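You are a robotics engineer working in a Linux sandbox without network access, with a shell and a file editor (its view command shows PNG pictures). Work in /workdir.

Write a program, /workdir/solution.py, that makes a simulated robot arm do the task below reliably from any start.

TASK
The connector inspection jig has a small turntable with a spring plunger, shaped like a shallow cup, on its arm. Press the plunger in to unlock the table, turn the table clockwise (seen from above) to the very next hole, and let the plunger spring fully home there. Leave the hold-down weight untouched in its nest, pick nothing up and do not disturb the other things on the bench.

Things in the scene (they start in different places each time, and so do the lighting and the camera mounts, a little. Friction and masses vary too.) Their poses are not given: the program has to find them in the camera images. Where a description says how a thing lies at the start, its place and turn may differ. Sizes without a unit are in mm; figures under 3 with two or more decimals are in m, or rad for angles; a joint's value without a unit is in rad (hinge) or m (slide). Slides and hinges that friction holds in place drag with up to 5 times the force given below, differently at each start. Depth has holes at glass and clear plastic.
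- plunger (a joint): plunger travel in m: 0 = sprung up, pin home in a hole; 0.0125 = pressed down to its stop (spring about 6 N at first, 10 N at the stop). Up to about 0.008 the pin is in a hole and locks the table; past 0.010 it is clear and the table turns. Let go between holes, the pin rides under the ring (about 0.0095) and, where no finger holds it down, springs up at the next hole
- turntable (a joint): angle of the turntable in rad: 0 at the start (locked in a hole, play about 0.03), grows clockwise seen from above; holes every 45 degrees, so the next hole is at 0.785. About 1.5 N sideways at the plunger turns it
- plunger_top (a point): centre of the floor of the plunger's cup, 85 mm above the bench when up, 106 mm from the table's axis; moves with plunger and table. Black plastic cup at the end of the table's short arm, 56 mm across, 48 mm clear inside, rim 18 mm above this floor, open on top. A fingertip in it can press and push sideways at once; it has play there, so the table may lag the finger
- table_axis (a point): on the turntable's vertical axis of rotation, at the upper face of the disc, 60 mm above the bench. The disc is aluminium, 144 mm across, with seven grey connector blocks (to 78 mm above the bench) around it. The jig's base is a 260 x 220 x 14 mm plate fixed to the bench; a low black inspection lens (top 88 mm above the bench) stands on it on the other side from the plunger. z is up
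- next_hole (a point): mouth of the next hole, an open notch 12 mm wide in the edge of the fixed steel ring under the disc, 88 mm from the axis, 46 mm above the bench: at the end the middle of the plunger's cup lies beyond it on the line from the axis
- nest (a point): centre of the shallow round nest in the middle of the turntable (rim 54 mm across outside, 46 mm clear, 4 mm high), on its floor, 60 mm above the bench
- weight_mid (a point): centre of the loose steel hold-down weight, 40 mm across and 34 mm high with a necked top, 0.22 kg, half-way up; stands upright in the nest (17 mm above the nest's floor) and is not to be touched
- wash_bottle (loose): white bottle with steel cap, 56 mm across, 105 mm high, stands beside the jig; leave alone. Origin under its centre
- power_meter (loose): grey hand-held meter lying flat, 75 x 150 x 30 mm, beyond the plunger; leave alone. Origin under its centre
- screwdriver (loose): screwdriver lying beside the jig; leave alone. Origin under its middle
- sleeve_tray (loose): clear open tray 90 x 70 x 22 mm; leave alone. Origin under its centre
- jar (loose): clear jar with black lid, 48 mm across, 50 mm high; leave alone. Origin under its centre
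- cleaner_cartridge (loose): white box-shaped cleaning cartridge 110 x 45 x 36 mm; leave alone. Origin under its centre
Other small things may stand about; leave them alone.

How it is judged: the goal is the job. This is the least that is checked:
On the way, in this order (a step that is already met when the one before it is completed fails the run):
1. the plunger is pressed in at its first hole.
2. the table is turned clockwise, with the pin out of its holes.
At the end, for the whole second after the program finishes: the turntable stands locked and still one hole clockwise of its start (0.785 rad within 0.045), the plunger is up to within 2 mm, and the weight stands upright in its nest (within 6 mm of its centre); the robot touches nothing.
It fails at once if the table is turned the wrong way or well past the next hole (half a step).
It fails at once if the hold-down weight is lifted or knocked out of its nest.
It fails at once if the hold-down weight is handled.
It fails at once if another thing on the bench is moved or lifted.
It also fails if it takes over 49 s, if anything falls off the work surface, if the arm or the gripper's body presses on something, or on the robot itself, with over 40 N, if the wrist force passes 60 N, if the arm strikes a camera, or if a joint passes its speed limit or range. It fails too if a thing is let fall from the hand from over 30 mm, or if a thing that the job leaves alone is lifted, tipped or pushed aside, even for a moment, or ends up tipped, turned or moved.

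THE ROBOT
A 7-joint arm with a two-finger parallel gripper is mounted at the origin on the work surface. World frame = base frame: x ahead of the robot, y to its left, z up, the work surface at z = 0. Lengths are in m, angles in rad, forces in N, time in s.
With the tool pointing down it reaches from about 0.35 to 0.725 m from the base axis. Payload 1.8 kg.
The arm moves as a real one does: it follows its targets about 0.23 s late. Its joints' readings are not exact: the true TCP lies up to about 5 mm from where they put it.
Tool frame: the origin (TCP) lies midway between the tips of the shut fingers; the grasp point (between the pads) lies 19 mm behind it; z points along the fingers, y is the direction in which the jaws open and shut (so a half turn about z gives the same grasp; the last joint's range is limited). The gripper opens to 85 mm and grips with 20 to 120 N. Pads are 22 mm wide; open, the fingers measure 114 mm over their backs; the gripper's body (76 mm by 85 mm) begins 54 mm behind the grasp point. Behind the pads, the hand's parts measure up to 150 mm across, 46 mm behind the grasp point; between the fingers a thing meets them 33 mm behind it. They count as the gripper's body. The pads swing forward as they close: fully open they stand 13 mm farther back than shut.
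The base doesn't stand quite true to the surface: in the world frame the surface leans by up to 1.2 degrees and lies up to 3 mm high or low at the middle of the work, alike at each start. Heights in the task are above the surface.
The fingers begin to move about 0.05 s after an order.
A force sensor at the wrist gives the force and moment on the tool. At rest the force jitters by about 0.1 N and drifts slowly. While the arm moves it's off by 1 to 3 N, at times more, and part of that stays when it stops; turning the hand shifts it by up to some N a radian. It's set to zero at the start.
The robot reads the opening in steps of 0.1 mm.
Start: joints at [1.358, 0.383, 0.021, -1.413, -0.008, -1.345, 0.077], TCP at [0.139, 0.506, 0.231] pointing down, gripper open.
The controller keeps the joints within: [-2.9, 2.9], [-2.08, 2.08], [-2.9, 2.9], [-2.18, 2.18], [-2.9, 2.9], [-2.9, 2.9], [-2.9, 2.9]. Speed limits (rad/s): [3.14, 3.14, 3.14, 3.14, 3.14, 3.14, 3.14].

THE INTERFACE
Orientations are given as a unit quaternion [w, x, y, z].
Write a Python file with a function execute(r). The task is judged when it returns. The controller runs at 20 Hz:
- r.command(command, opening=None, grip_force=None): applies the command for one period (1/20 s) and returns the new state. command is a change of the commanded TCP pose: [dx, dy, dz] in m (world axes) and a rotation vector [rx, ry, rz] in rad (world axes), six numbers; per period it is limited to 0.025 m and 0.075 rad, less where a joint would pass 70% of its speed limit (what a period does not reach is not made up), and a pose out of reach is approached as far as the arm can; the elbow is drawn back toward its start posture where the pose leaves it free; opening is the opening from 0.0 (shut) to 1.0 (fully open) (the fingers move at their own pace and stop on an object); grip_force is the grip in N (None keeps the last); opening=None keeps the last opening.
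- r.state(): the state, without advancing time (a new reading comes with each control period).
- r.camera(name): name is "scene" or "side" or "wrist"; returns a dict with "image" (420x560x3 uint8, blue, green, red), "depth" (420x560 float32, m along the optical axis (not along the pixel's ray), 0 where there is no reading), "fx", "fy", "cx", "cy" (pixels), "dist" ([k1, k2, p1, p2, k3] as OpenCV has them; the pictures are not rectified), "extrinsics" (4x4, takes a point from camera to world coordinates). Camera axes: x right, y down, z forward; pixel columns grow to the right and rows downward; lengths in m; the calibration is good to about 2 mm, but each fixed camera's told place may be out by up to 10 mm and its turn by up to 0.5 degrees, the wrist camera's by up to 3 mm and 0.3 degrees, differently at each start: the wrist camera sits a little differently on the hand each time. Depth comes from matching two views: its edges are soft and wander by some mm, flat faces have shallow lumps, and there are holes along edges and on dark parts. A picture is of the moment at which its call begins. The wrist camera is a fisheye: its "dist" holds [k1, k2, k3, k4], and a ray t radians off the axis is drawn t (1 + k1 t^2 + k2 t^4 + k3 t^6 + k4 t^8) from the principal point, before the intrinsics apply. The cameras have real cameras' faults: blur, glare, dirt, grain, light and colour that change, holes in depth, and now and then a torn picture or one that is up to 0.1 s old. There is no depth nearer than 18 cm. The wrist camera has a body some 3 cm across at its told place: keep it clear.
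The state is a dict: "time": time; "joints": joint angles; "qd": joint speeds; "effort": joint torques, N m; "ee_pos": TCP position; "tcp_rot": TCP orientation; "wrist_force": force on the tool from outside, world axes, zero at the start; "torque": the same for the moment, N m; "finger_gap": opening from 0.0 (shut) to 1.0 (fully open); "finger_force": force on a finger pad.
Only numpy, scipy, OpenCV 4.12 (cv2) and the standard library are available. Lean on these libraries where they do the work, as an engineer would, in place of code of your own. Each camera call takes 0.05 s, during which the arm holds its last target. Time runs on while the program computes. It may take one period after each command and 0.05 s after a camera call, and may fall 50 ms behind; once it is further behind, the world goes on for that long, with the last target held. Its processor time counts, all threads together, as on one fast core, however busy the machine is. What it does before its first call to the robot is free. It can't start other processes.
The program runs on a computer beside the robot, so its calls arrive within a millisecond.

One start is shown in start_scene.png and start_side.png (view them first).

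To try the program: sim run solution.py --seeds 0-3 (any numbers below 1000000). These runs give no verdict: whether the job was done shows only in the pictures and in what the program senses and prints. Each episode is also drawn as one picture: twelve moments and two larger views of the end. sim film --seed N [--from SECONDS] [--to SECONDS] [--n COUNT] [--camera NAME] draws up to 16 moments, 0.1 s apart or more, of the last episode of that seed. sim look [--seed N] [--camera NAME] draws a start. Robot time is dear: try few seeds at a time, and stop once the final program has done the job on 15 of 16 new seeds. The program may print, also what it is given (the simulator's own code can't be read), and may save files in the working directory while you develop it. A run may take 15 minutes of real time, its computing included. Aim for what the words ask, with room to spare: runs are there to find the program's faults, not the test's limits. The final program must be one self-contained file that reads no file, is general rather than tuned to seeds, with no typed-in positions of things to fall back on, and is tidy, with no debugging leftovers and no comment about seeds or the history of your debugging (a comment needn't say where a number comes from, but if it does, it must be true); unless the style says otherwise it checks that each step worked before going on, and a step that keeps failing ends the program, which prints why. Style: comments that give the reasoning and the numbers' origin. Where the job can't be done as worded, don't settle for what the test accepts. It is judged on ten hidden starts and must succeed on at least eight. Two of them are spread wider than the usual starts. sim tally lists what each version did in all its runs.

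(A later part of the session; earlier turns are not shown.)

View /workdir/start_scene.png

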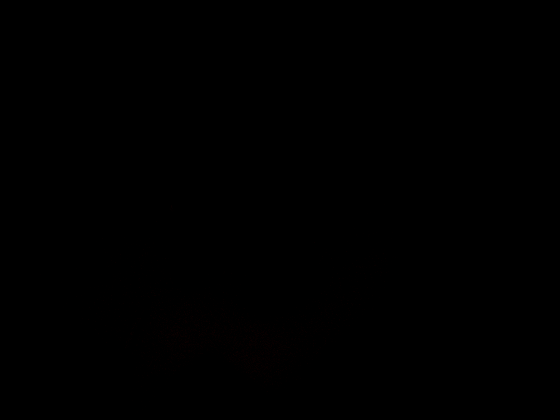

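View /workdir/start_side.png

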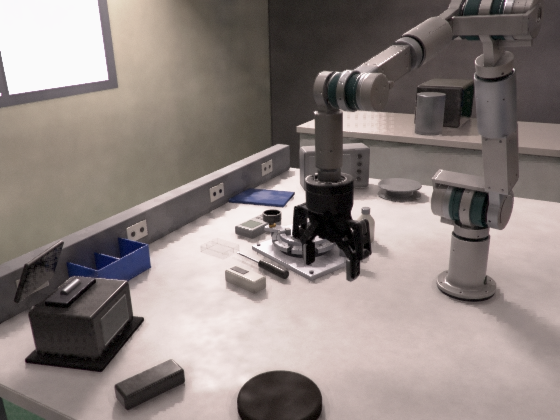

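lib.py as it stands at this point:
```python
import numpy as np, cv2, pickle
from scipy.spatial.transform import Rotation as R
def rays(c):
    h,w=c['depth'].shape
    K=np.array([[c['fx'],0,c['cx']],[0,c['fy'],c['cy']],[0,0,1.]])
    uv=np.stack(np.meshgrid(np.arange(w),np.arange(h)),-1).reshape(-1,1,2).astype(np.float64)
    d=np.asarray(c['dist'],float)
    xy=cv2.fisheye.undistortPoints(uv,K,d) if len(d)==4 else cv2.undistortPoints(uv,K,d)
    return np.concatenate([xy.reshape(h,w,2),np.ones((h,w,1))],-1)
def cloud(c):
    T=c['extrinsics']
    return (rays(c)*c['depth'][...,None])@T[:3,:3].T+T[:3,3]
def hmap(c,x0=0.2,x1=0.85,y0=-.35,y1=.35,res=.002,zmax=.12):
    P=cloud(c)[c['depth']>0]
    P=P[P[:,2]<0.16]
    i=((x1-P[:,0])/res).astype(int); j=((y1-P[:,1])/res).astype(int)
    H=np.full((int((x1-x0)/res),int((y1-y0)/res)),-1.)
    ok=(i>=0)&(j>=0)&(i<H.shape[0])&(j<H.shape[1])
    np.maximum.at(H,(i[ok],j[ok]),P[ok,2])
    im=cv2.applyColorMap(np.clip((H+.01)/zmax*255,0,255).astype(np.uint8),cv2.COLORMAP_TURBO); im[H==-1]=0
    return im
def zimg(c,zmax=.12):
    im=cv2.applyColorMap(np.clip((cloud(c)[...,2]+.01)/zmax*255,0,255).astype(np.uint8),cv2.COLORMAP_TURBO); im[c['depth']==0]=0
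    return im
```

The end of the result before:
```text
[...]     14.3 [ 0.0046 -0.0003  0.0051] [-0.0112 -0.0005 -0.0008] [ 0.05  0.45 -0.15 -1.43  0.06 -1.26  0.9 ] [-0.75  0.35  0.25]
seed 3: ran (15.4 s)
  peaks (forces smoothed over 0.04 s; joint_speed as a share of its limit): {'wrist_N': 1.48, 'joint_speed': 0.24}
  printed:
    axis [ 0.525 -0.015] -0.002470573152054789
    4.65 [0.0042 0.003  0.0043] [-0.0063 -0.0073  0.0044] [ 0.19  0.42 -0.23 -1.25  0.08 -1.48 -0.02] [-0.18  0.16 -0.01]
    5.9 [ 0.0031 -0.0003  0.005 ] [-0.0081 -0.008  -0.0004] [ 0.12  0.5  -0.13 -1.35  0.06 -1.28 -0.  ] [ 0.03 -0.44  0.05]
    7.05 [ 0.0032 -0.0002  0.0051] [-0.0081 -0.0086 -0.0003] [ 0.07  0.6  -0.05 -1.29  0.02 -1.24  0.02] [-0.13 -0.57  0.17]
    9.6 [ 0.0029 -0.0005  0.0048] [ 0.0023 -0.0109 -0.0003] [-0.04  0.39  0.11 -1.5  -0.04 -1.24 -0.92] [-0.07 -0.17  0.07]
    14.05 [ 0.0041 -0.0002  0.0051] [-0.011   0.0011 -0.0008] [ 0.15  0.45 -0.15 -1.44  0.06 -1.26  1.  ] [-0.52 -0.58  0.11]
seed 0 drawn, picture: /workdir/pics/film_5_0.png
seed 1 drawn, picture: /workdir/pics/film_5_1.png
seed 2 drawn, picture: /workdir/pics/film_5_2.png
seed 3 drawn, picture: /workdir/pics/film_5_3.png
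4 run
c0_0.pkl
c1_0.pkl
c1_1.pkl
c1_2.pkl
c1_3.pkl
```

```bash
cd /workdir; python3 -c "
from lib import *
rows=[]
for k in range(4):
  o=pickle.load(open(f'data/c1_{k}.pkl','rb'))
  rows.append(np.hstack([o['w'][i][0]['image'] for i in (0,1,2)]))
cv2.imwrite('m.png',np.vstack(rows))
rows=[]
for k in range(4):
  o=pickle.load(open(f'data/c1_{k}.pkl','rb'))
  rows.append(np.hstack([zimg(o['w'][i][0],.13) for i in (0,1,2)]))
cv2.imwrite('m2.png',np.vstack(rows))"
```

View /workdir/m.png

View /workdir/m2.png

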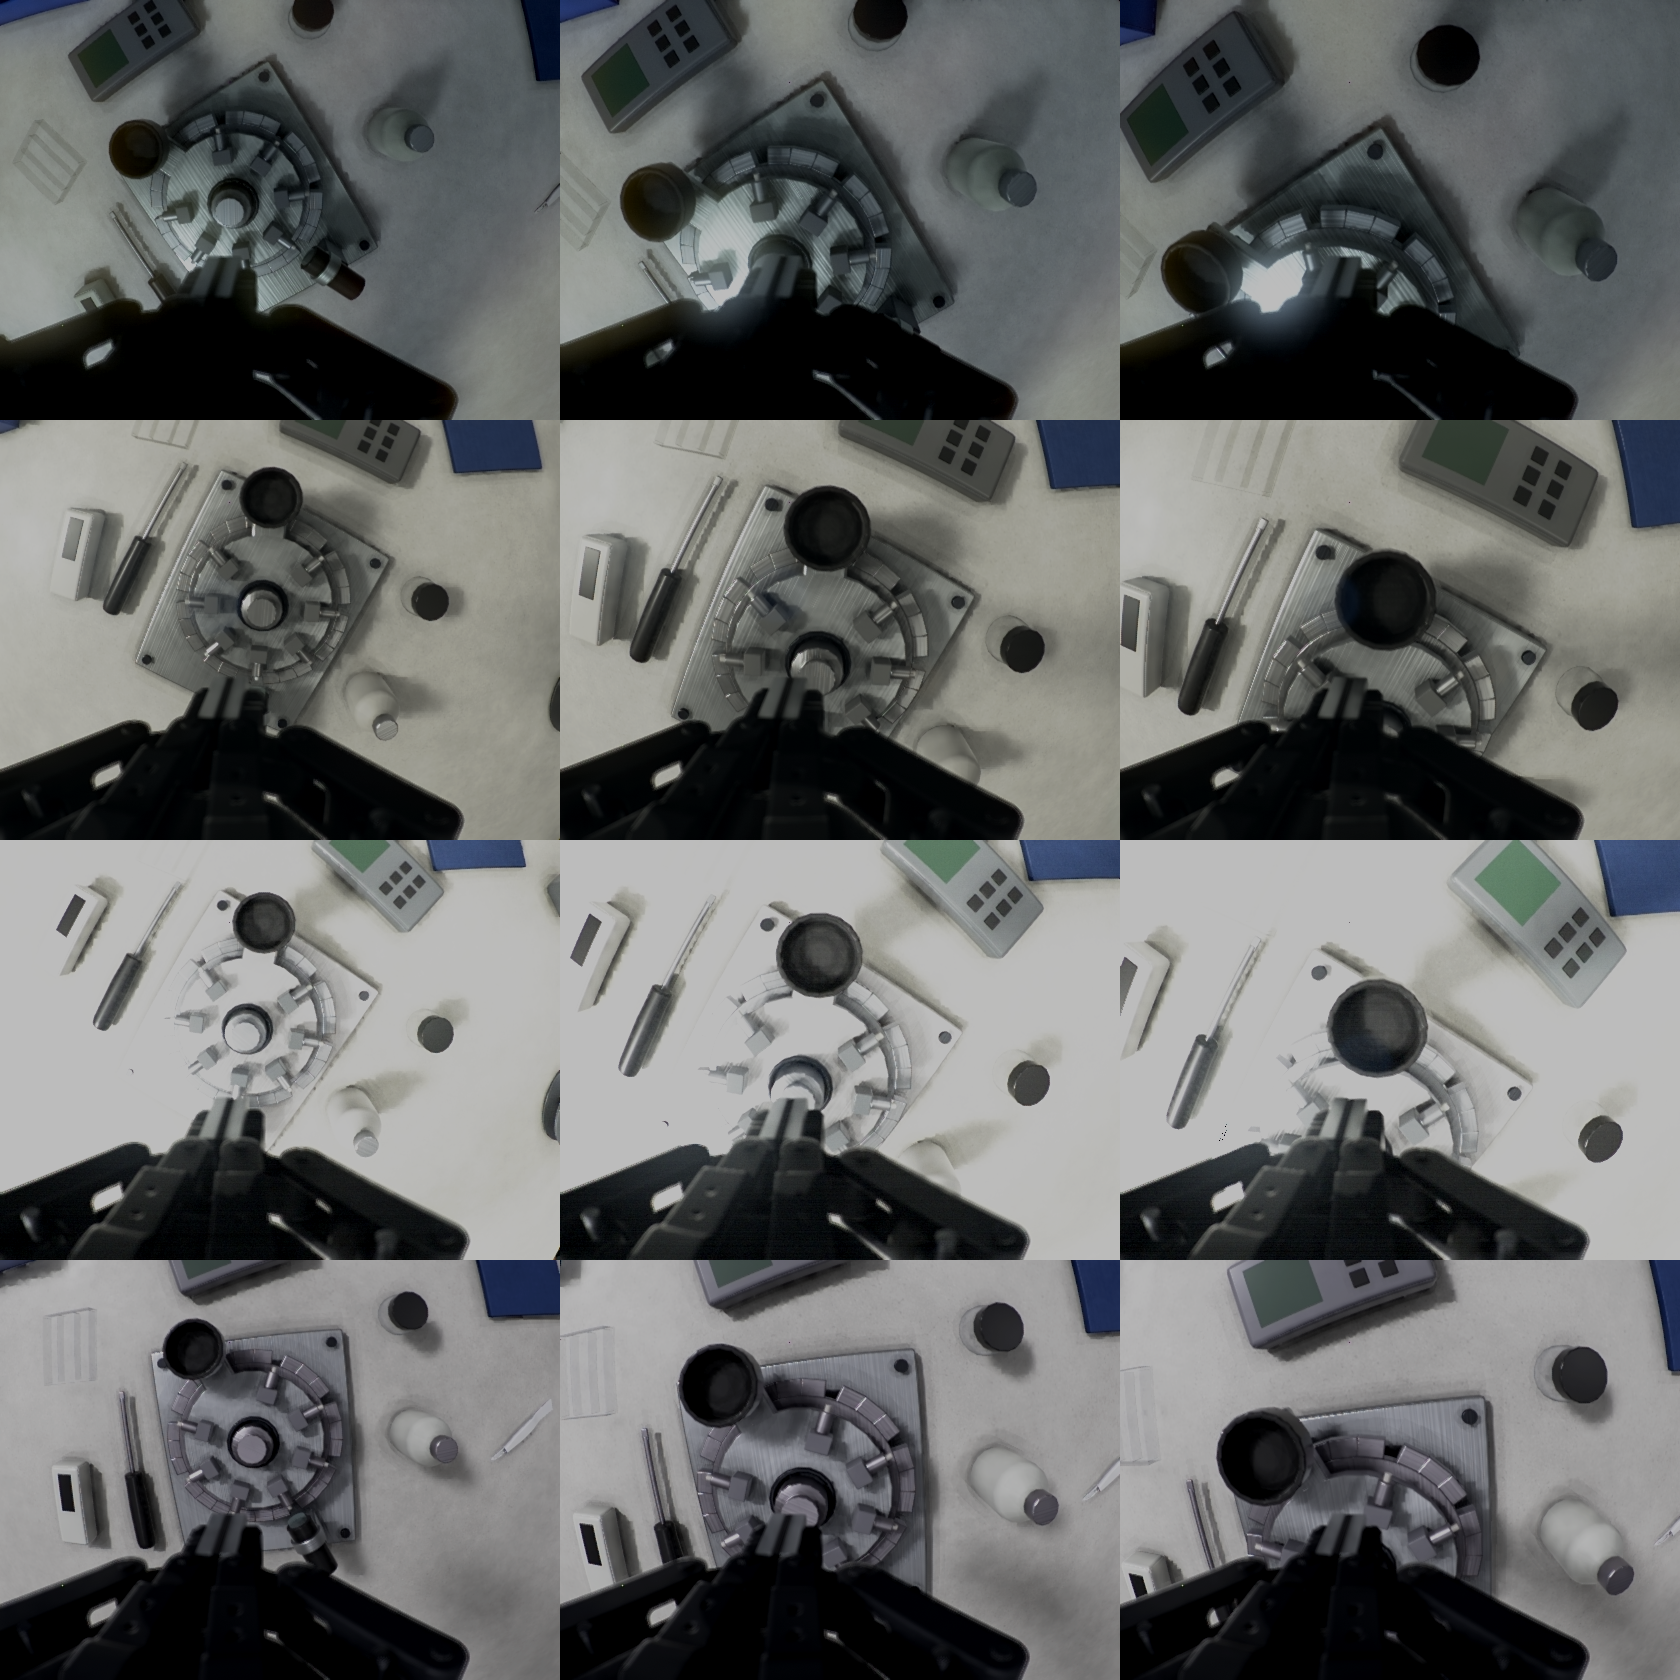

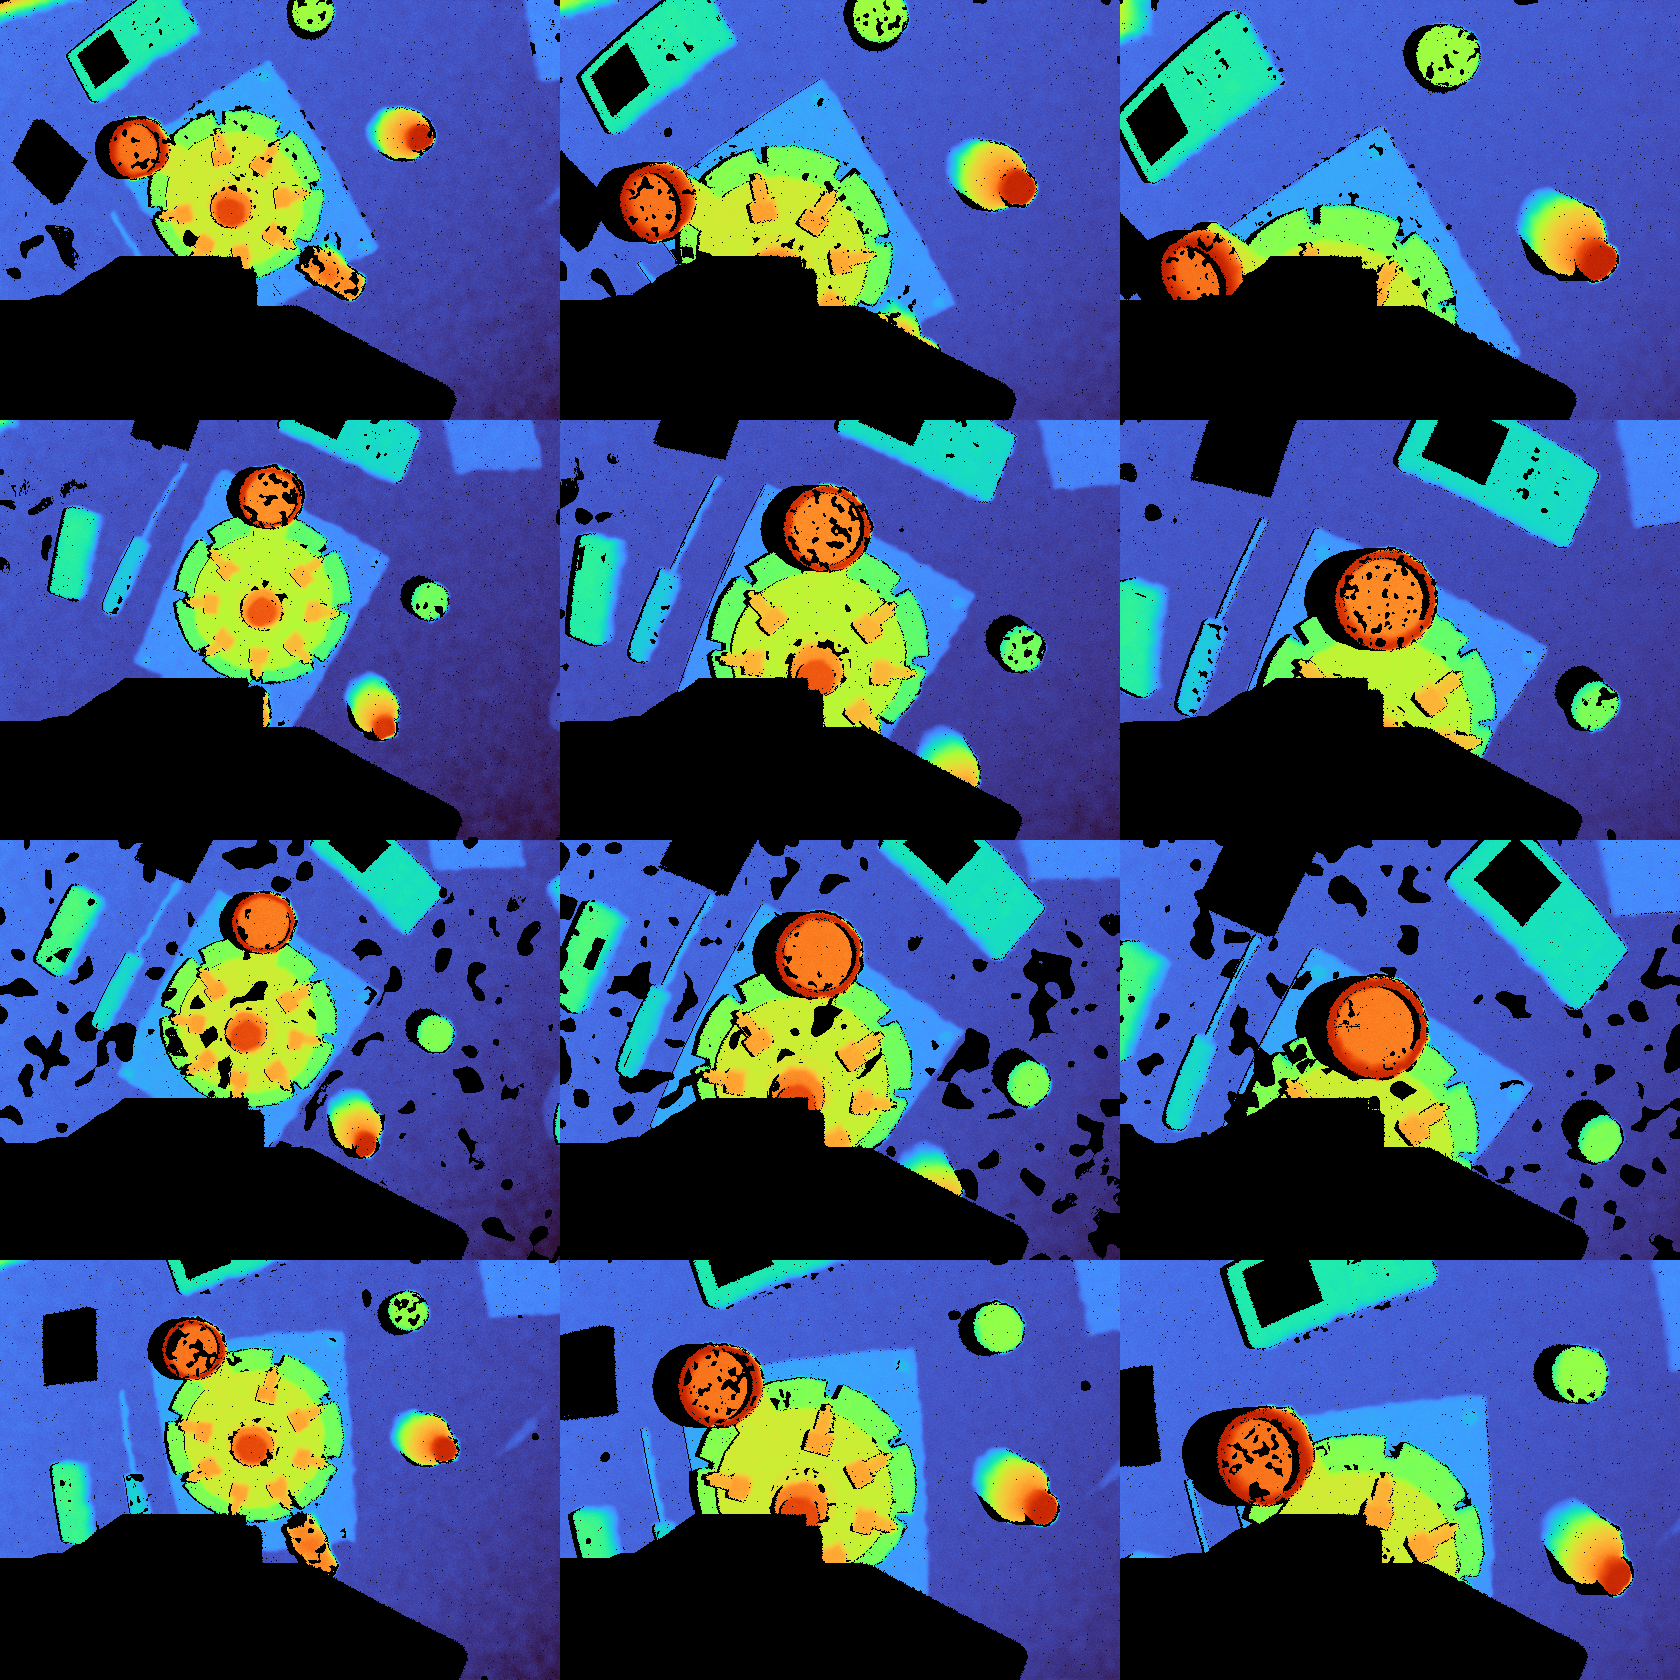

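```bash
cd /workdir; cat > p1.py <<'E'
from lib import *
from scipy.optimize import least_squares
def plane(P):
    z=P[:,2];h,e=np.histogram(z,np.arange(-.04,.04,.004));z0=e[h.argmax()]+.002
    A=np.c_[P[:,:2],np.ones(len(P))];c=np.array([0,0,z0])
    for t in (.008,.006,.004,.003,.003):
        m=abs(z-A@c)<t;c=np.linalg.lstsq(A[m],z[m],rcond=None)[0]
    return c
rows=[]
for k in range(4):
  o=pickle.load(open(f'data/c1_{k}.pkl','rb'));row=[]
  for c,s in o['w']:
    Rt=R.from_quat(s['tcp_rot'],scalar_first=True).as_matrix();T=c['extrinsics']
    P=cloud(c)[c['depth']>0];P=P[np.linalg.norm(P[:,:2]-o['a'],axis=1)<.3];pl=plane(P[::7])
    h=P[:,2]-np.c_[P[:,:2],np.ones(len(P))]@pl
    d=np.linalg.norm(P[:,:2]-o['a'],axis=1)
    m=(h>.096)&(h<.11)&(d>.06)&(d<.145)&(P[:,0]>o['a'][0])&(P[:,1]>o['a'][1]-.06);Q=P[m]
    f=least_squares(lambda x:np.linalg.norm(Q[:,:2]-x,axis=1)-.026,np.median(Q[:,:2],0),loss='soft_l1',f_scale=.002)
    dd=np.linalg.norm(P[:,:2]-f.x,axis=1)
    print(k,(Rt.T@(T[:3,3]-s['ee_pos'])*1e3).round(1),np.degrees(pl[:2]).round(2),'cup',(f.x*1e3).round(1),len(Q),'r %.1f'%(1e3*np.median(dd[m])),'rim h %.1f floor h %.1f z %.1f'%(1e3*np.median(h[m]),1e3*np.median(h[(dd<.018)&(h>.07)]),1e3*np.median(P[(dd<.018)&(h>.07),2])))
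    ij=((o['a']+.165-P[:,:2])/.001).astype(int);ok=((ij>=0)&(ij<330)).all(1);H=np.full((330,330),-1.);np.maximum.at(H,tuple(ij[ok].T),h[ok])
    im=cv2.applyColorMap(np.clip((H+.01)/.13*255,0,255).astype(np.uint8),cv2.COLORMAP_TURBO); im[H==-1]=0;row.append(im)
  rows.append(np.hstack(row))
cv2.imwrite('m.png',np.vstack(rows))
E
python3 p1.py
```

View /workdir/m.png

```text
0 [  69.4   22.8 -142. ] [0.44 0.61] cup [586.4 185.5] 761 r 25.7 rim h 101.1 floor h 85.1 z 89.6
0 [  69.2   22.1 -143.1] [0.41 0.62] cup [587.1 185.4] 1357 r 25.7 rim h 101.9 floor h 85.1 z 89.9
0 [  69.2   22.1 -142.8] [0.41 0.63] cup [587.  184.8] 1222 r 25.8 rim h 101.7 floor h 85.2 z 90.2
0 [  69.3   22.2 -142.7] [0.48 0.52] cup [586.6 184.8] 1366 r 25.4 rim h 102.2 floor h 85.1 z 89.6
0 [  69.3   21.9 -142.7] [0.5  0.74] cup [587.8 185.9] 148 r 26.1 rim h 102.5 floor h nan z nan
1 [  69.4   21.7 -142. ] [0.46 0.45] cup [627.9 -80.5] 546 r 25.4 rim h 101.0 floor h 85.0 z 85.3
1 [  69.2   22.1 -143.1] [0.47 0.45] cup [628.4 -79.9] 1122 r 25.4 rim h 102.3 floor h 85.2 z 85.8
1 [  69.2   22.1 -142.8] [0.46 0.46] cup [629.3 -80.1] 1755 r 25.4 rim h 102.5 floor h 85.3 z 86.0
1 [  69.3   22.2 -142.7] [0.68 0.52] cup [631.  -80.1] 1237 r 25.7 rim h 101.1 floor h 85.1 z 86.0
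1 [  69.4   21.9 -142.7] [0.33 0.59] cup [627.2 -78.2] 1532 r 25.6 rim h 102.1 floor h 85.2 z 85.4
2 [  69.3   21.9 -142.1] [0.4  0.82] cup [598.5 -99.7] 549 r 25.2 rim h 100.2 floor h 84.6 z 88.5
2 [  69.2   22.1 -143.2] [0.38 0.84] cup [ 599.3 -100.1] 1345 r 25.2 rim h 101.7 floor h 84.7 z 88.3
2 [  69.1   22.1 -142.8] [0.39 0.86] cup [ 600.2 -100.7] 2193 r 25.1 rim h 101.8 floor h 84.6 z 88.2
2 [  69.3   22.2 -142.7] [0.32 0.68] cup [600.8 -98.9] 1396 r 25.2 rim h 100.8 floor h 84.6 z 87.9
2 [  69.4   21.9 -142.8] [0.59 0.87] cup [597.3 -98.6] 1499 r 25.5 rim h 101.6 floor h 84.7 z 88.5
3 [  69.3   20.8 -141.8] [0.38 0.7 ] cup [618.9  41.7] 543 r 25.4 rim h 101.7 floor h 85.1 z 89.6
3 [  69.2   22.1 -143.1] [0.39 0.71] cup [619.8  40.7] 1350 r 25.5 rim h 102.1 floor h 84.9 z 89.4
3 [  69.2   22.1 -142.8] [0.4  0.71] cup [620.4  40.3] 2075 r 25.7 rim h 102.2 floor h 85.1 z 89.8
3 [  69.3   22.2 -142.7] [0.42 0.59] cup [620.1  42.8] 1163 r 25.3 rim h 101.8 floor h 85.0 z 89.4
3 [  69.4   21.9 -142.7] [0.52 0.79] cup [618.   41.3] 1245 r 25.6 rim h 101.8 floor h 85.1 z 89.8
numpy/_core/fromnumeric.py:3860: RuntimeWarning: Mean of empty slice.
  return _methods._mean(a, axis=axis, dtype=dtype,
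numpy/_core/_methods.py:144: RuntimeWarning: invalid value encountered in scalar divide
  ret = ret.dtype.type(ret / rcount)
```

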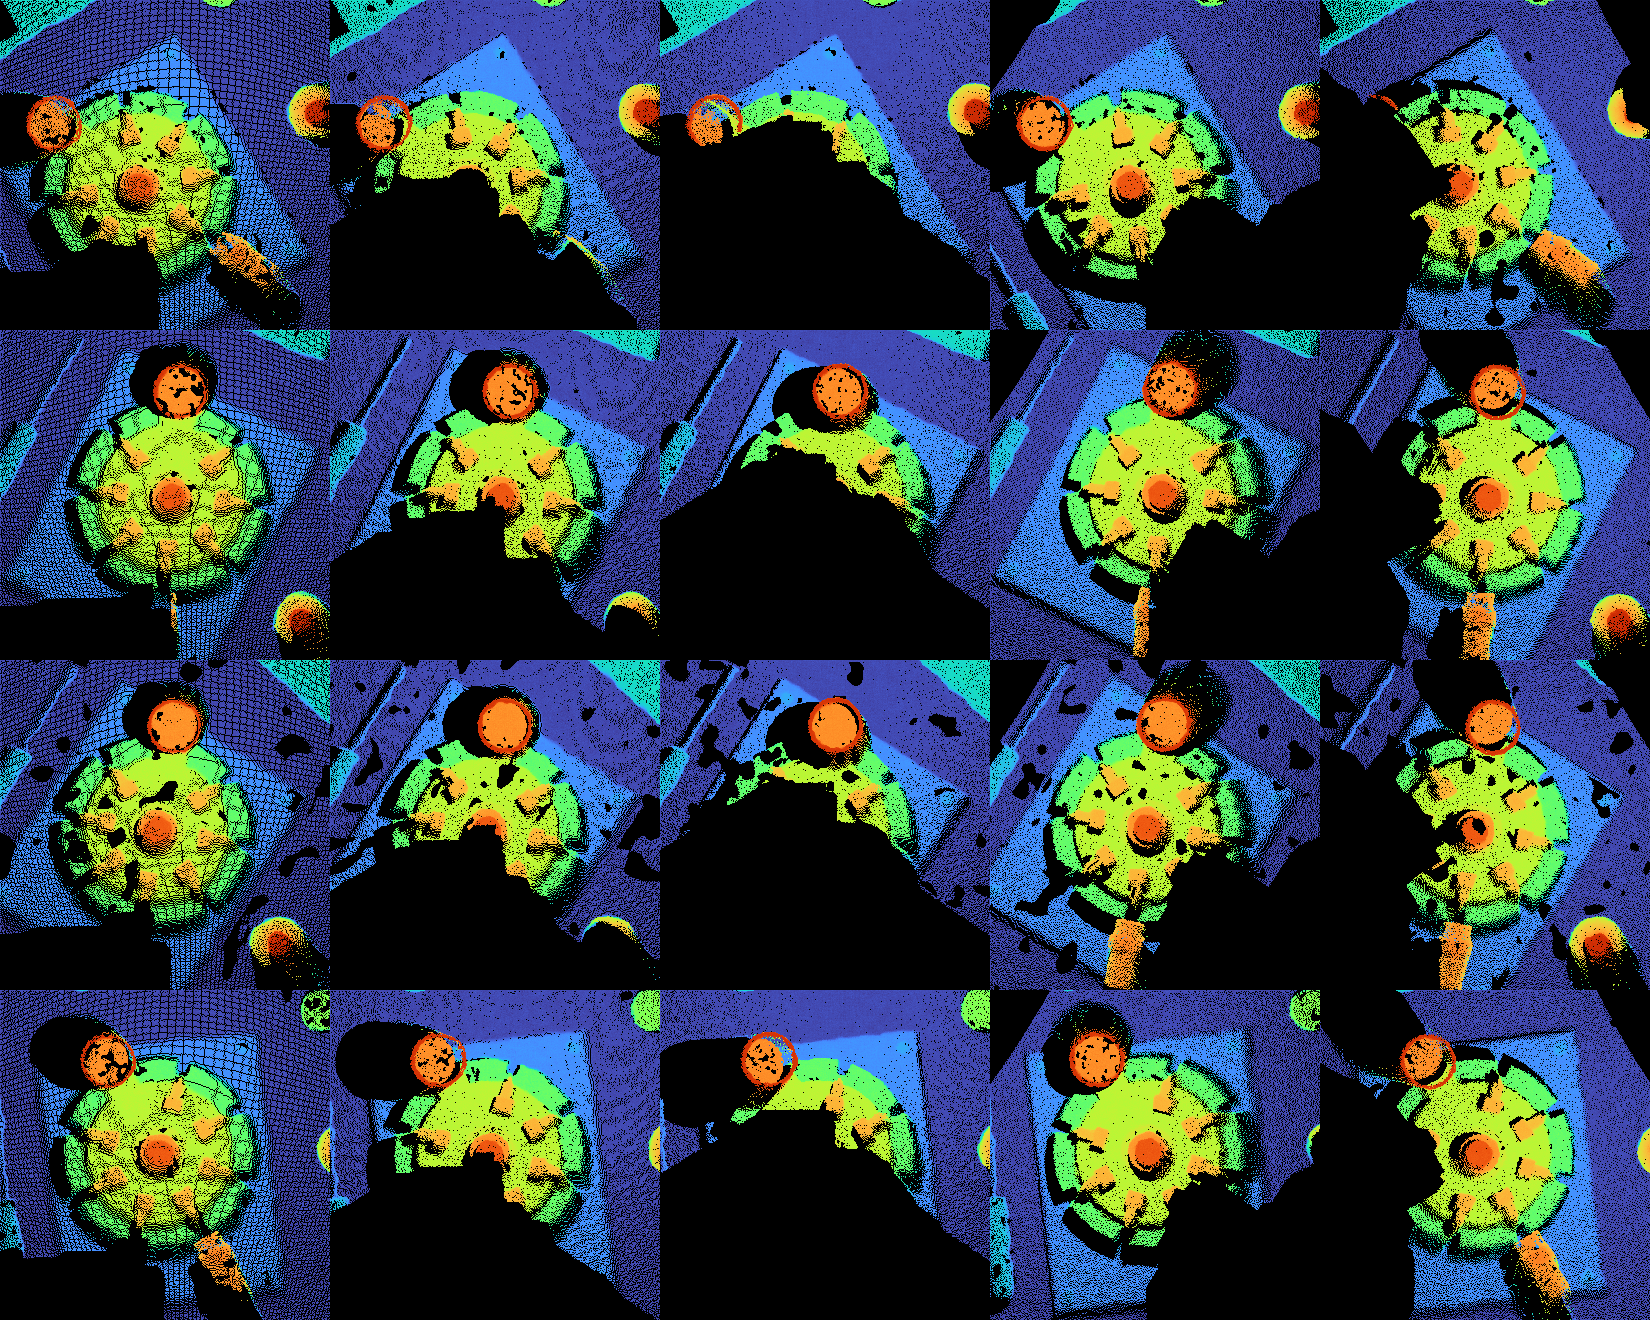

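```bash
cd /workdir; cat > solution.py <<'E'
"""Index the inspection jig's turntable one hole clockwise.

The jig is found in the wrist camera's depth, which, unlike the colour pictures,
hardly depends on the light. The shut fingertips then go into the plunger's cup,
press it to its stop and carry it most of the way round. There they ease up, so
that the pin rides under the ring, and nudge the cup on by its wall until the
spring is felt to come up. The jig thus finds the hole itself, and neither the
play in the cup nor the cameras' errors decide where the table stops.

Units are m, rad, N and s. Heights are above the bench, z is in the world frame.
"""
from dataclasses import dataclass

import cv2
import numpy as np
from scipy.optimize import least_squares
from scipy.spatial.transform import Rotation

# The jig, from the task description.
ARM = 0.106             # from the table's axis to the middle of the cup
STEP = np.pi / 4        # from hole to hole
FLOOR_HEIGHT = 0.085    # the cup's floor, plunger up
RIM_HEIGHT = 0.103      # 18 mm above that floor
RIM_RADIUS = 0.026      # midway between 48 mm inside and 56 mm outside
STROKE = 0.0125         # plunger travel to its stop
PIN_CLEAR = 0.010       # travel past which the table turns

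# The jig from above, as bands (inner radius, outer radius, least height, most height).
# Heights are the task's, give or take 6 mm; the radii leave out the soft depth edges.
TABLE_BANDS = [(0.000, 0.012, 0.086, 0.100),    # top of the weight
               (0.030, 0.070, 0.054, 0.084),    # disc and connector blocks
               (0.078, 0.092, 0.040, 0.052),    # steel ring
               (0.100, 0.110, 0.008, 0.020)]    # base plate
CUP_BANDS = [(0.000, 0.019, 0.070, 0.091),      # floor, at any plunger travel
             (0.023, 0.029, 0.089, 0.109)]      # rim, likewise
DISC_RADIUS = 0.072
RING_RADIUS = 0.096     # the ring's outer edge, as measured in the wrist camera's depth

# The robot.
PERIOD = 0.05
TIME_LIMIT = 49.0
MID_REACH = (0.35 + 0.725) / 2


class StepFailed(Exception):
    """A step did not have the effect it should have had."""


def unit(angle):
    return np.array([np.cos(angle), np.sin(angle)])


def bearing(xy):
    return np.arctan2(xy[1], xy[0])


def wrap(angle):
    return (angle + np.pi) % (2 * np.pi) - np.pi


# ---------------------------------------------------------------- seeing

@dataclass
class Jig:
    axis: np.ndarray    # xy of the table's axis
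    cup: np.ndarray     # xy of the middle of the cup
    bench: np.ndarray   # the bench is z = bench @ (x, y, 1)
    travel: float       # how far down the plunger is

    @property
    def angle(self):
        return bearing(self.cup - self.axis)

    def point(self, turn, height):
        """World point over the cup's middle, once the table has gone `turn` clockwise."""
        xy = self.cup + ARM * (unit(self.angle - turn) - unit(self.angle))
        return np.append(xy, self.bench @ np.append(xy, 1.0) + height)


class WristCamera:
    def __init__(self, robot):
        self.robot = robot
        view = robot.camera("wrist")
        rows, cols = view["depth"].shape
        pixels = np.dstack(np.meshgrid(np.arange(cols), np.arange(rows))).astype(float)
        matrix = np.array([[view["fx"], 0, view["cx"]], [0, view["fy"], view["cy"]], [0, 0, 1]])
        xy = cv2.fisheye.undistortPoints(pixels, matrix, np.asarray(view["dist"], float))
        self.rays = np.dstack([xy, np.ones((rows, cols))])

    def cloud(self):
        """World points of one depth picture."""
        view = self.robot.camera("wrist")
        seen = view["depth"] > 0
        pose = view["extrinsics"]
        return (self.rays[seen] * view["depth"][seen, None]) @ pose[:3, :3].T + pose[:3, 3]


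def fit_bench(points):
    """The bench's plane: start from the commonest z near 0, then narrow in on it."""
    points = points[np.abs(points[:, 2]) < 0.03][::7]
    if len(points) < 500:
        raise StepFailed("the bench is not in view")
    counts, edges = np.histogram(points[:, 2], bins=15, range=(-0.03, 0.03))
    plane = np.array([0.0, 0.0, edges[counts.argmax()] + 0.002])
    design = np.c_[points[:, :2], np.ones(len(points))]
    for tolerance in (0.008, 0.006, 0.004, 0.003, 0.003):   # all under the plate's 14 mm
        near = np.abs(points[:, 2] - design @ plane) < tolerance
        plane = np.linalg.lstsq(design[near], points[near, 2], rcond=None)[0]
    return plane


class HeightMap:
    """The highest point in each 2 mm cell of a 0.8 m square; NaN where none was seen."""
    CELL = 0.002
    SIZE = 400

    def __init__(self, xy, height):
        corner = np.median(xy[::20], axis=0) - self.CELL * self.SIZE / 2
        cells = np.floor((xy - corner) / self.CELL).astype(int)
        inside = ((cells >= 0) & (cells < self.SIZE)).all(axis=1)
        top = np.full(self.SIZE ** 2, -np.inf)
        np.maximum.at(top, cells[inside] @ (self.SIZE, 1), height[inside])
        self.top = np.where(np.isinf(top), np.nan, top).reshape(self.SIZE, self.SIZE)
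        self.xy = corner + (np.indices(self.top.shape).transpose(1, 2, 0) + 0.5) * self.CELL

    def match(self, bands, allowed=True):
        """Centre of the best match to a round shape, and its score.

        The score is the share of each band that is seen at the right height, averaged
        over the bands: holes in the depth lower it but can never make a match.
        """
        reach = int(bands[-1][1] / self.CELL) + 1
        radius = np.hypot(*np.mgrid[-reach:reach + 1, -reach:reach + 1]) * self.CELL
        score = np.zeros(self.top.shape, np.float32)
        for inner, outer, low, high in bands:
            band = ((radius >= inner) & (radius <= outer)).astype(np.float32)
            fits = ((self.top > low) & (self.top < high)).astype(np.float32)
            score += cv2.filter2D(fits, -1, band / band.sum(), borderType=cv2.BORDER_CONSTANT)
        score *= allowed
        best = np.unravel_index(score.argmax(), score.shape)
        return self.xy[best], score[best] / len(bands)


def refine_axis(xy, height, guess):
    """Centre the ring: its top shows only between the disc's edge and its own."""
    distance = np.linalg.norm(xy - guess, axis=1)
    ring = (np.abs(height - 0.046) < 0.003) & (distance > 0.06) & (distance < 0.11)
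    points = xy[ring]
    if len(points) < 300:
        raise StepFailed("too little of the steel ring is seen")

    def overhang(centre):
        radius = np.linalg.norm(points - centre, axis=1)
        return radius - np.clip(radius, DISC_RADIUS + 0.003, RING_RADIUS - 0.003)

    return least_squares(overhang, guess, loss="soft_l1", f_scale=0.002, x_scale=0.001).x


def refine_cup(xy, height, guess):
    """The cup's middle, from a circle through its rim, and its floor's height."""
    distance = np.linalg.norm(xy - guess, axis=1)
    floor = height[(distance < 0.017) & (height > 0.068)]
    if len(floor) < 30:
        raise StepFailed("too little of the cup's floor is seen")
    floor = np.median(floor)
    # The top third of the 18 mm wall stands clear of everything else near it.
    rim = xy[(distance < 0.035) & (np.abs(height - floor - 0.018) < 0.006)]
    if len(rim) < 60:
        raise StepFailed("too little of the cup's rim is seen")
    fit = least_squares(lambda centre: np.linalg.norm(rim - centre, axis=1) - RIM_RADIUS,
                        guess, loss="soft_l1", f_scale=0.002, x_scale=0.001)
    return fit.x, floor


def find_jig(points):
    bench = fit_bench(points)
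    xy = points[:, :2]
    height = points[:, 2] - xy @ bench[:2] - bench[2]
    heights = HeightMap(xy, height)
    axis, table_score = heights.match(TABLE_BANDS)
    if table_score < 0.45:
        raise StepFailed(f"no turntable in view (match {table_score:.2f})")
    axis = refine_axis(xy, height, axis)
    on_arm = np.abs(np.linalg.norm(heights.xy - axis, axis=2) - ARM) < 0.008
    cup, cup_score = heights.match(CUP_BANDS, on_arm)
    if cup_score < 0.35:
        raise StepFailed(f"no cup in view (match {cup_score:.2f})")
    cup, floor = refine_cup(xy, height, cup)
    if abs(np.linalg.norm(cup - axis) - ARM) > 0.005:
        raise StepFailed("the cup is not at the arm's length from the axis")
    print("DBG", round(table_score,2), round(cup_score,2), (axis*1e3).round(1), (cup*1e3).round(1), "arm %.1f ang %.3f floor %.1f"%(1e3*np.linalg.norm(cup-axis), bearing(cup-axis), floor*1e3))
    return Jig(axis, cup, bench, FLOOR_HEIGHT - floor)


def look(camera):
    """Find the jig, taking up to three pictures, as one may be torn."""
    for _ in range(3):
        try:
            return find_jig(camera.cloud())
        except StepFailed as failure:
            reason = failure
    raise reason


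# ---------------------------------------------------------------- moving

def pointing_down(yaw):
    """Tool orientation with its x axis (the camera's side) at `yaw`."""
    return Rotation.from_euler("xz", [np.pi, yaw])


class Arm:
    """Keeps the commanded pose, as the robot takes only changes to it."""

    def __init__(self, robot):
        self.robot = robot
        self.state = robot.state()
        self.force_zero = np.zeros(3)
        self.take_reading_as_target()
        self.yaw = bearing(self.rotation.apply([1, 0, 0]))

    @property
    def position(self):
        return np.array(self.state["ee_pos"])

    @property
    def force(self):
        return self.state["wrist_force"] - self.force_zero

    def take_reading_as_target(self):
        self.target = self.position
        self.rotation = Rotation.from_quat(self.state["tcp_rot"], scalar_first=True)

    def step(self, target, rotation=None):
        """One control period. The fingers stay shut, so they can't take hold of anything."""
        rotation = self.rotation if rotation is None else rotation
        change = np.r_[target - self.target, (rotation * self.rotation.inv()).as_rotvec()]
        self.state = self.robot.command(change, opening=0.0)
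        self.target, self.rotation = np.array(target), rotation

    def hold(self, seconds):
        """Keep the target; returns the mean force over the last 0.2 s."""
        forces = []
        for _ in range(round(seconds / PERIOD)):
            self.step(self.target)
            forces.append(self.force)
        return np.mean(forces[-4:], axis=0)

    def move(self, goal, yaw=None, speed=0.3):
        """A smooth straight move at a mean of `speed` and 1.2 rad/s at the most."""
        yaw = self.yaw if yaw is None else yaw
        start, start_yaw = self.target, self.yaw
        tilt = (self.rotation * pointing_down(start_yaw).inv()).as_rotvec()
        # The profile peaks at 1.5 times its mean, which keeps it under the limits
        # of 0.025 m and 0.075 rad a period.
        seconds = max(np.linalg.norm(goal - start) / speed, abs(yaw - start_yaw) / 0.95, 0.3)
        for u in np.linspace(0, 1, int(seconds / PERIOD) + 2)[1:]:
            u = u * u * (3 - 2 * u)
            self.step(start + u * (goal - start),
                      Rotation.from_rotvec((1 - u) * tilt)
                      * pointing_down(start_yaw + u * (yaw - start_yaw)))
        self.yaw = yaw

    def settle(self):
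        """Come to rest in free space and zero the force sensor there."""
        self.force_zero = self.force_zero + self.hold(0.6)
        self.take_reading_as_target()


# ---------------------------------------------------------------- the job

def view_pose(middle, yaw, z):
    """TCP position that puts the clear part of the wrist picture on `middle`."""
    return np.append(middle - 0.055 * unit(yaw), z)


def search(arm, camera):
    for direction in (0.0, 0.45, -0.45):
        arm.move(view_pose(MID_REACH * unit(direction), direction, 0.34), direction)
        arm.settle()
        try:
            return look(camera)
        except StepFailed as failure:
            reason = failure
    raise StepFailed(f"the jig was not found: {reason}")


def close_look(arm, camera, jig, yaw):
    middle = jig.axis + 0.025 * unit(jig.angle - STEP / 2)
    arm.move(view_pose(middle, yaw, 0.25), yaw)
    arm.settle()
    return look(camera)


def execute(r):
    camera = WristCamera(r)
    arm = Arm(r)
    rough = search(arm, camera)
    out = bearing(rough.axis)
    base = out + np.clip(wrap(rough.angle - STEP / 2 - out), -0.8, 0.8)
    a = close_look(arm, camera, rough, base + np.pi / 2)
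    b = close_look(arm, camera, rough, base - np.pi / 2)
    jig = Jig((a.axis + b.axis) / 2, (a.cup + b.cup) / 2, (a.bench + b.bench) / 2, 0)
    arm.move(jig.point(0, 0.125)); arm.settle()
    arm.move(jig.point(0, 0.115)); arm.hold(.4)
    r.mark("descend", jig)
    h = .115
    while h > .065 and arm.force[2] < 16:
        h -= (.02 if h > .09 else .006 if h > .075 else .003) * PERIOD
        arm.step(jig.point(0, h))
    arm.hold(.5)
    r.mark("turn")
    for t in np.linspace(0, 1, 60):
        arm.step(jig.point(.66 * t * t * (3 - 2 * t), h))
        if np.linalg.norm(arm.force) > 40: break
    arm.hold(.4)
    r.mark("ease")
    h += .009
    arm.move(jig.point(.66, h), speed=.02); f0 = arm.hold(.5)
    r.mark("creep")
    t = .66
    while t < .95 and arm.force[2] - f0[2] < 4 and np.linalg.norm(arm.force[:2]) < 20:
        t += .006 * PERIOD / ARM
        arm.step(jig.point(t, h))
    r.mark("stop")
    arm.hold(.5)
    arm.move(jig.point(t - .02, .125), speed=.04)
    r.mark("look")
    c = close_look(arm, camera, rough, arm.yaw)
    print("turned", b.angle - c.angle, bearing(b.cup - b.axis) - bearing(c.cup - b.axis), c.travel - b.travel, arm.state["time"])
E
cat > mkdev.py <<'E'
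src=open('solution.py').read()
src+='''
import pickle, os, time as _t
_execute=execute
class _W:
    def __init__(s,r): s.r=r; s.log=[]; s.cams=[]; s.marks=[]
    def state(s): return s.r.state()
    def camera(s,n):
        c=s.r.camera(n); s.cams.append(c); return c
    def command(s,c,**k):
        st=s.r.command(c,**k); s.log.append((np.array(c),st)); return st
    def mark(s,n,j=None): s.marks.append((n,len(s.log),j and dict(j.__dict__)))
_jigs=[]
_fj=find_jig
def find_jig(p):
    j=_fj(p); _jigs.append(dict(j.__dict__)); return j
def execute(r):
    w=_W(r)
    try: _execute(w)
    finally:
        n="data/r_%d.pkl"%(_t.time_ns()%10**13+os.getpid())
        pickle.dump(dict(log=w.log,cams=w.cams,marks=w.marks,jigs=_jigs),open(n,"wb")); print(n)
'''
open('dev.py','w').write(src)
E
cat > p2.py <<'E'
from lib import *
import solution as S,time
for k in range(4):
  o=pickle.load(open(f'data/c1_{k}.pkl','rb'))
  for i in (0,1,3,4):
    c,s=o['w'][i];P=cloud(c)[c['depth']>0];t=time.process_time()
    try:j=S.find_jig(P)
    except S.StepFailed as e: print(e);continue
    if i==0:
      h=P[:,2]-P[:,:2]@j.bench[:2]-j.bench[2];d=np.linalg.norm(P[:,:2]-j.axis,axis=1)
      print(time.process_time()-t,np.histogram(d[abs(h-.046)<.003]*1e3,np.arange(68,104,2))[0])
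E
python3 p2.py
```

```text
DBG 0.77 0.85 [523.6 101.6] [586.5 185.6] arm 105.0 ang 0.928 floor 85.1
0.09503341599999993 [  0   0  28 247 411 489 511 534 556 556 570 538 345  26   1   0   0]
no turntable in view (match 0.37)
DBG 0.7 0.92 [523.8  99.7] [586.5 184.9] arm 105.8 ang 0.936 floor 85.1
too little of the cup's rim is seen
DBG 0.83 0.81 [522.2 -70.8] [627.9 -80.5] arm 106.1 ang -0.092 floor 85.0
0.09763136600000011 [  0   0  12 150 344 530 580 638 630 653 613 571 336  29   0   1   0]
DBG 0.63 0.88 [522.2 -70.5] [628.4 -79.8] arm 106.6 ang -0.088 floor 85.2
DBG 0.72 0.92 [525.3 -71.5] [631.  -80.1] arm 106.1 ang -0.081 floor 85.2
DBG 0.75 0.86 [522.6 -67.3] [627.2 -78.1] arm 105.2 ang -0.103 floor 85.1
DBG 0.79 0.88 [493.4 -80.1] [598.5 -99.7] arm 107.0 ang -0.184 floor 84.6
0.08607981400000009 [  0   1  44 278 451 530 517 571 558 532 543 450 271  25   0   0   0]
DBG 0.49 0.92 [493.8 -80.7] [ 599.3 -100. ] arm 107.2 ang -0.181 floor 84.7
DBG 0.71 0.95 [496.2 -81.8] [600.8 -98.9] arm 106.0 ang -0.162 floor 84.6
DBG 0.64 0.88 [494.1 -77.7] [597.3 -98.6] arm 105.3 ang -0.200 floor 84.7
DBG 0.82 0.78 [526.   -8.4] [619.   41.8] arm 105.6 ang 0.495 floor 85.1
0.08384610199999987 [  0   0  26 241 469 577 607 637 643 641 627 530 325  45   0   0   0]
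DBG 0.58 0.86 [526.2  -8.4] [619.8  40.8] arm 105.8 ang 0.484 floor 84.9
DBG 0.72 0.92 [527.4  -8.3] [620.1  42.9] arm 105.8 ang 0.505 floor 85.1
DBG 0.73 0.82 [526.2  -7.4] [618.   41.3] arm 104.0 ang 0.488 floor 85.1
```

```bash
cd /workdir; sed -i 's/RING_RADIUS = 0.096/RING_RADIUS = 0.094/' solution.py; python3 mkdev.py; sim run dev.py --seeds 0-1
cat > tr.py <<'E'
import sys,pickle,numpy as np
o=pickle.load(open(sys.argv[1],'rb'));ev=int(sys.argv[2]) if len(sys.argv)>2 else 2
J=o['jigs'][1:3];j={k:(J[0][k]+J[1][k])/2 for k in J[0]}
a0=np.arctan2(*(j['cup']-j['axis'])[::-1]);ax=j['cup']-.106*np.array([np.cos(a0),np.sin(a0)])
mk={m[1]:m[0] for m in o['marks']};f0=None
for i,(c,s) in enumerate(o['log']):
    p=s['ee_pos'];h=p[2]-j['bench']@np.r_[p[:2],1]
    if h>.118: f0=s['wrist_force'];continue
    if i in mk: print('--',mk[i])
    if i%ev: continue
    d=p[:2]-ax;u=d/np.linalg.norm(d);t=np.array([u[1],-u[0]]);f=s['wrist_force']-f0
    print('%.2f turn %.3f r %.1f h %.1f  Ft %.1f Fr %.1f Fz %.1f gap %.3f'%(s['time'],a0-np.arctan2(d[1],d[0]),1e3*np.linalg.norm(d),h*1e3,f[:2]@t,f[:2]@u,f[2],s['finger_gap']))
E
```

```text
seed 0: ran (31.6 s, 0.05 s of it while the program computed)
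  peaks (forces smoothed over 0.04 s; joint_speed as a share of its limit): {'wrist_N': 27.2, 'joint_speed': 0.52}
  printed:
    DBG 0.79 0.91 [495.2 -81.3] [599.3 -98.3] arm 105.5 ang -0.161 floor 84.7
    DBG 0.8 0.93 [495.9 -80.9] [599.8 -99.6] arm 105.5 ang -0.178 floor 84.7
    DBG 0.82 0.9 [496.9 -77.8] [599.  -96.4] arm 103.8 ang -0.179 floor 84.5
    DBG 0.73 0.84 [497.2 -77.8] [ 546.3 -170.3] arm 104.7 ang -1.082 floor 74.8
    turned 0.9028921665267121 0.9001091865178293 0.009676191456946745 30.25
    data/r_1454729237516.pkl
seed 1: ran (31.96 s, 0.11 s of it while the program computed)
  peaks (forces smoothed over 0.04 s; joint_speed as a share of its limit): {'wrist_N': 25.06, 'joint_speed': 0.45}
  printed:
    DBG 0.8 0.75 [523.4 102.3] [585.6 186.7] arm 104.8 ang 0.936 floor 85.5
    DBG 0.81 0.9 [525.3  97.8] [586.9 183.6] arm 105.6 ang 0.949 floor 85.1
    DBG 0.83 0.85 [527.6 102. ] [588.2 186.6] arm 104.0 ang 0.949 floor 85.3
    DBG 0.83 0.82 [527.5 102.1] [630.9 116.6] arm 104.3 ang 0.139 floor 85.0
    turned 0.809184922961691 0.8088801728908253 0.0003535731036662382 30.5583
    data/r_1454486606971.pkl
seed 0 drawn, picture: /workdir/pics/film_7_0.png
seed 1 drawn, picture: /workdir/pics/film_7_1.png
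2 run
```

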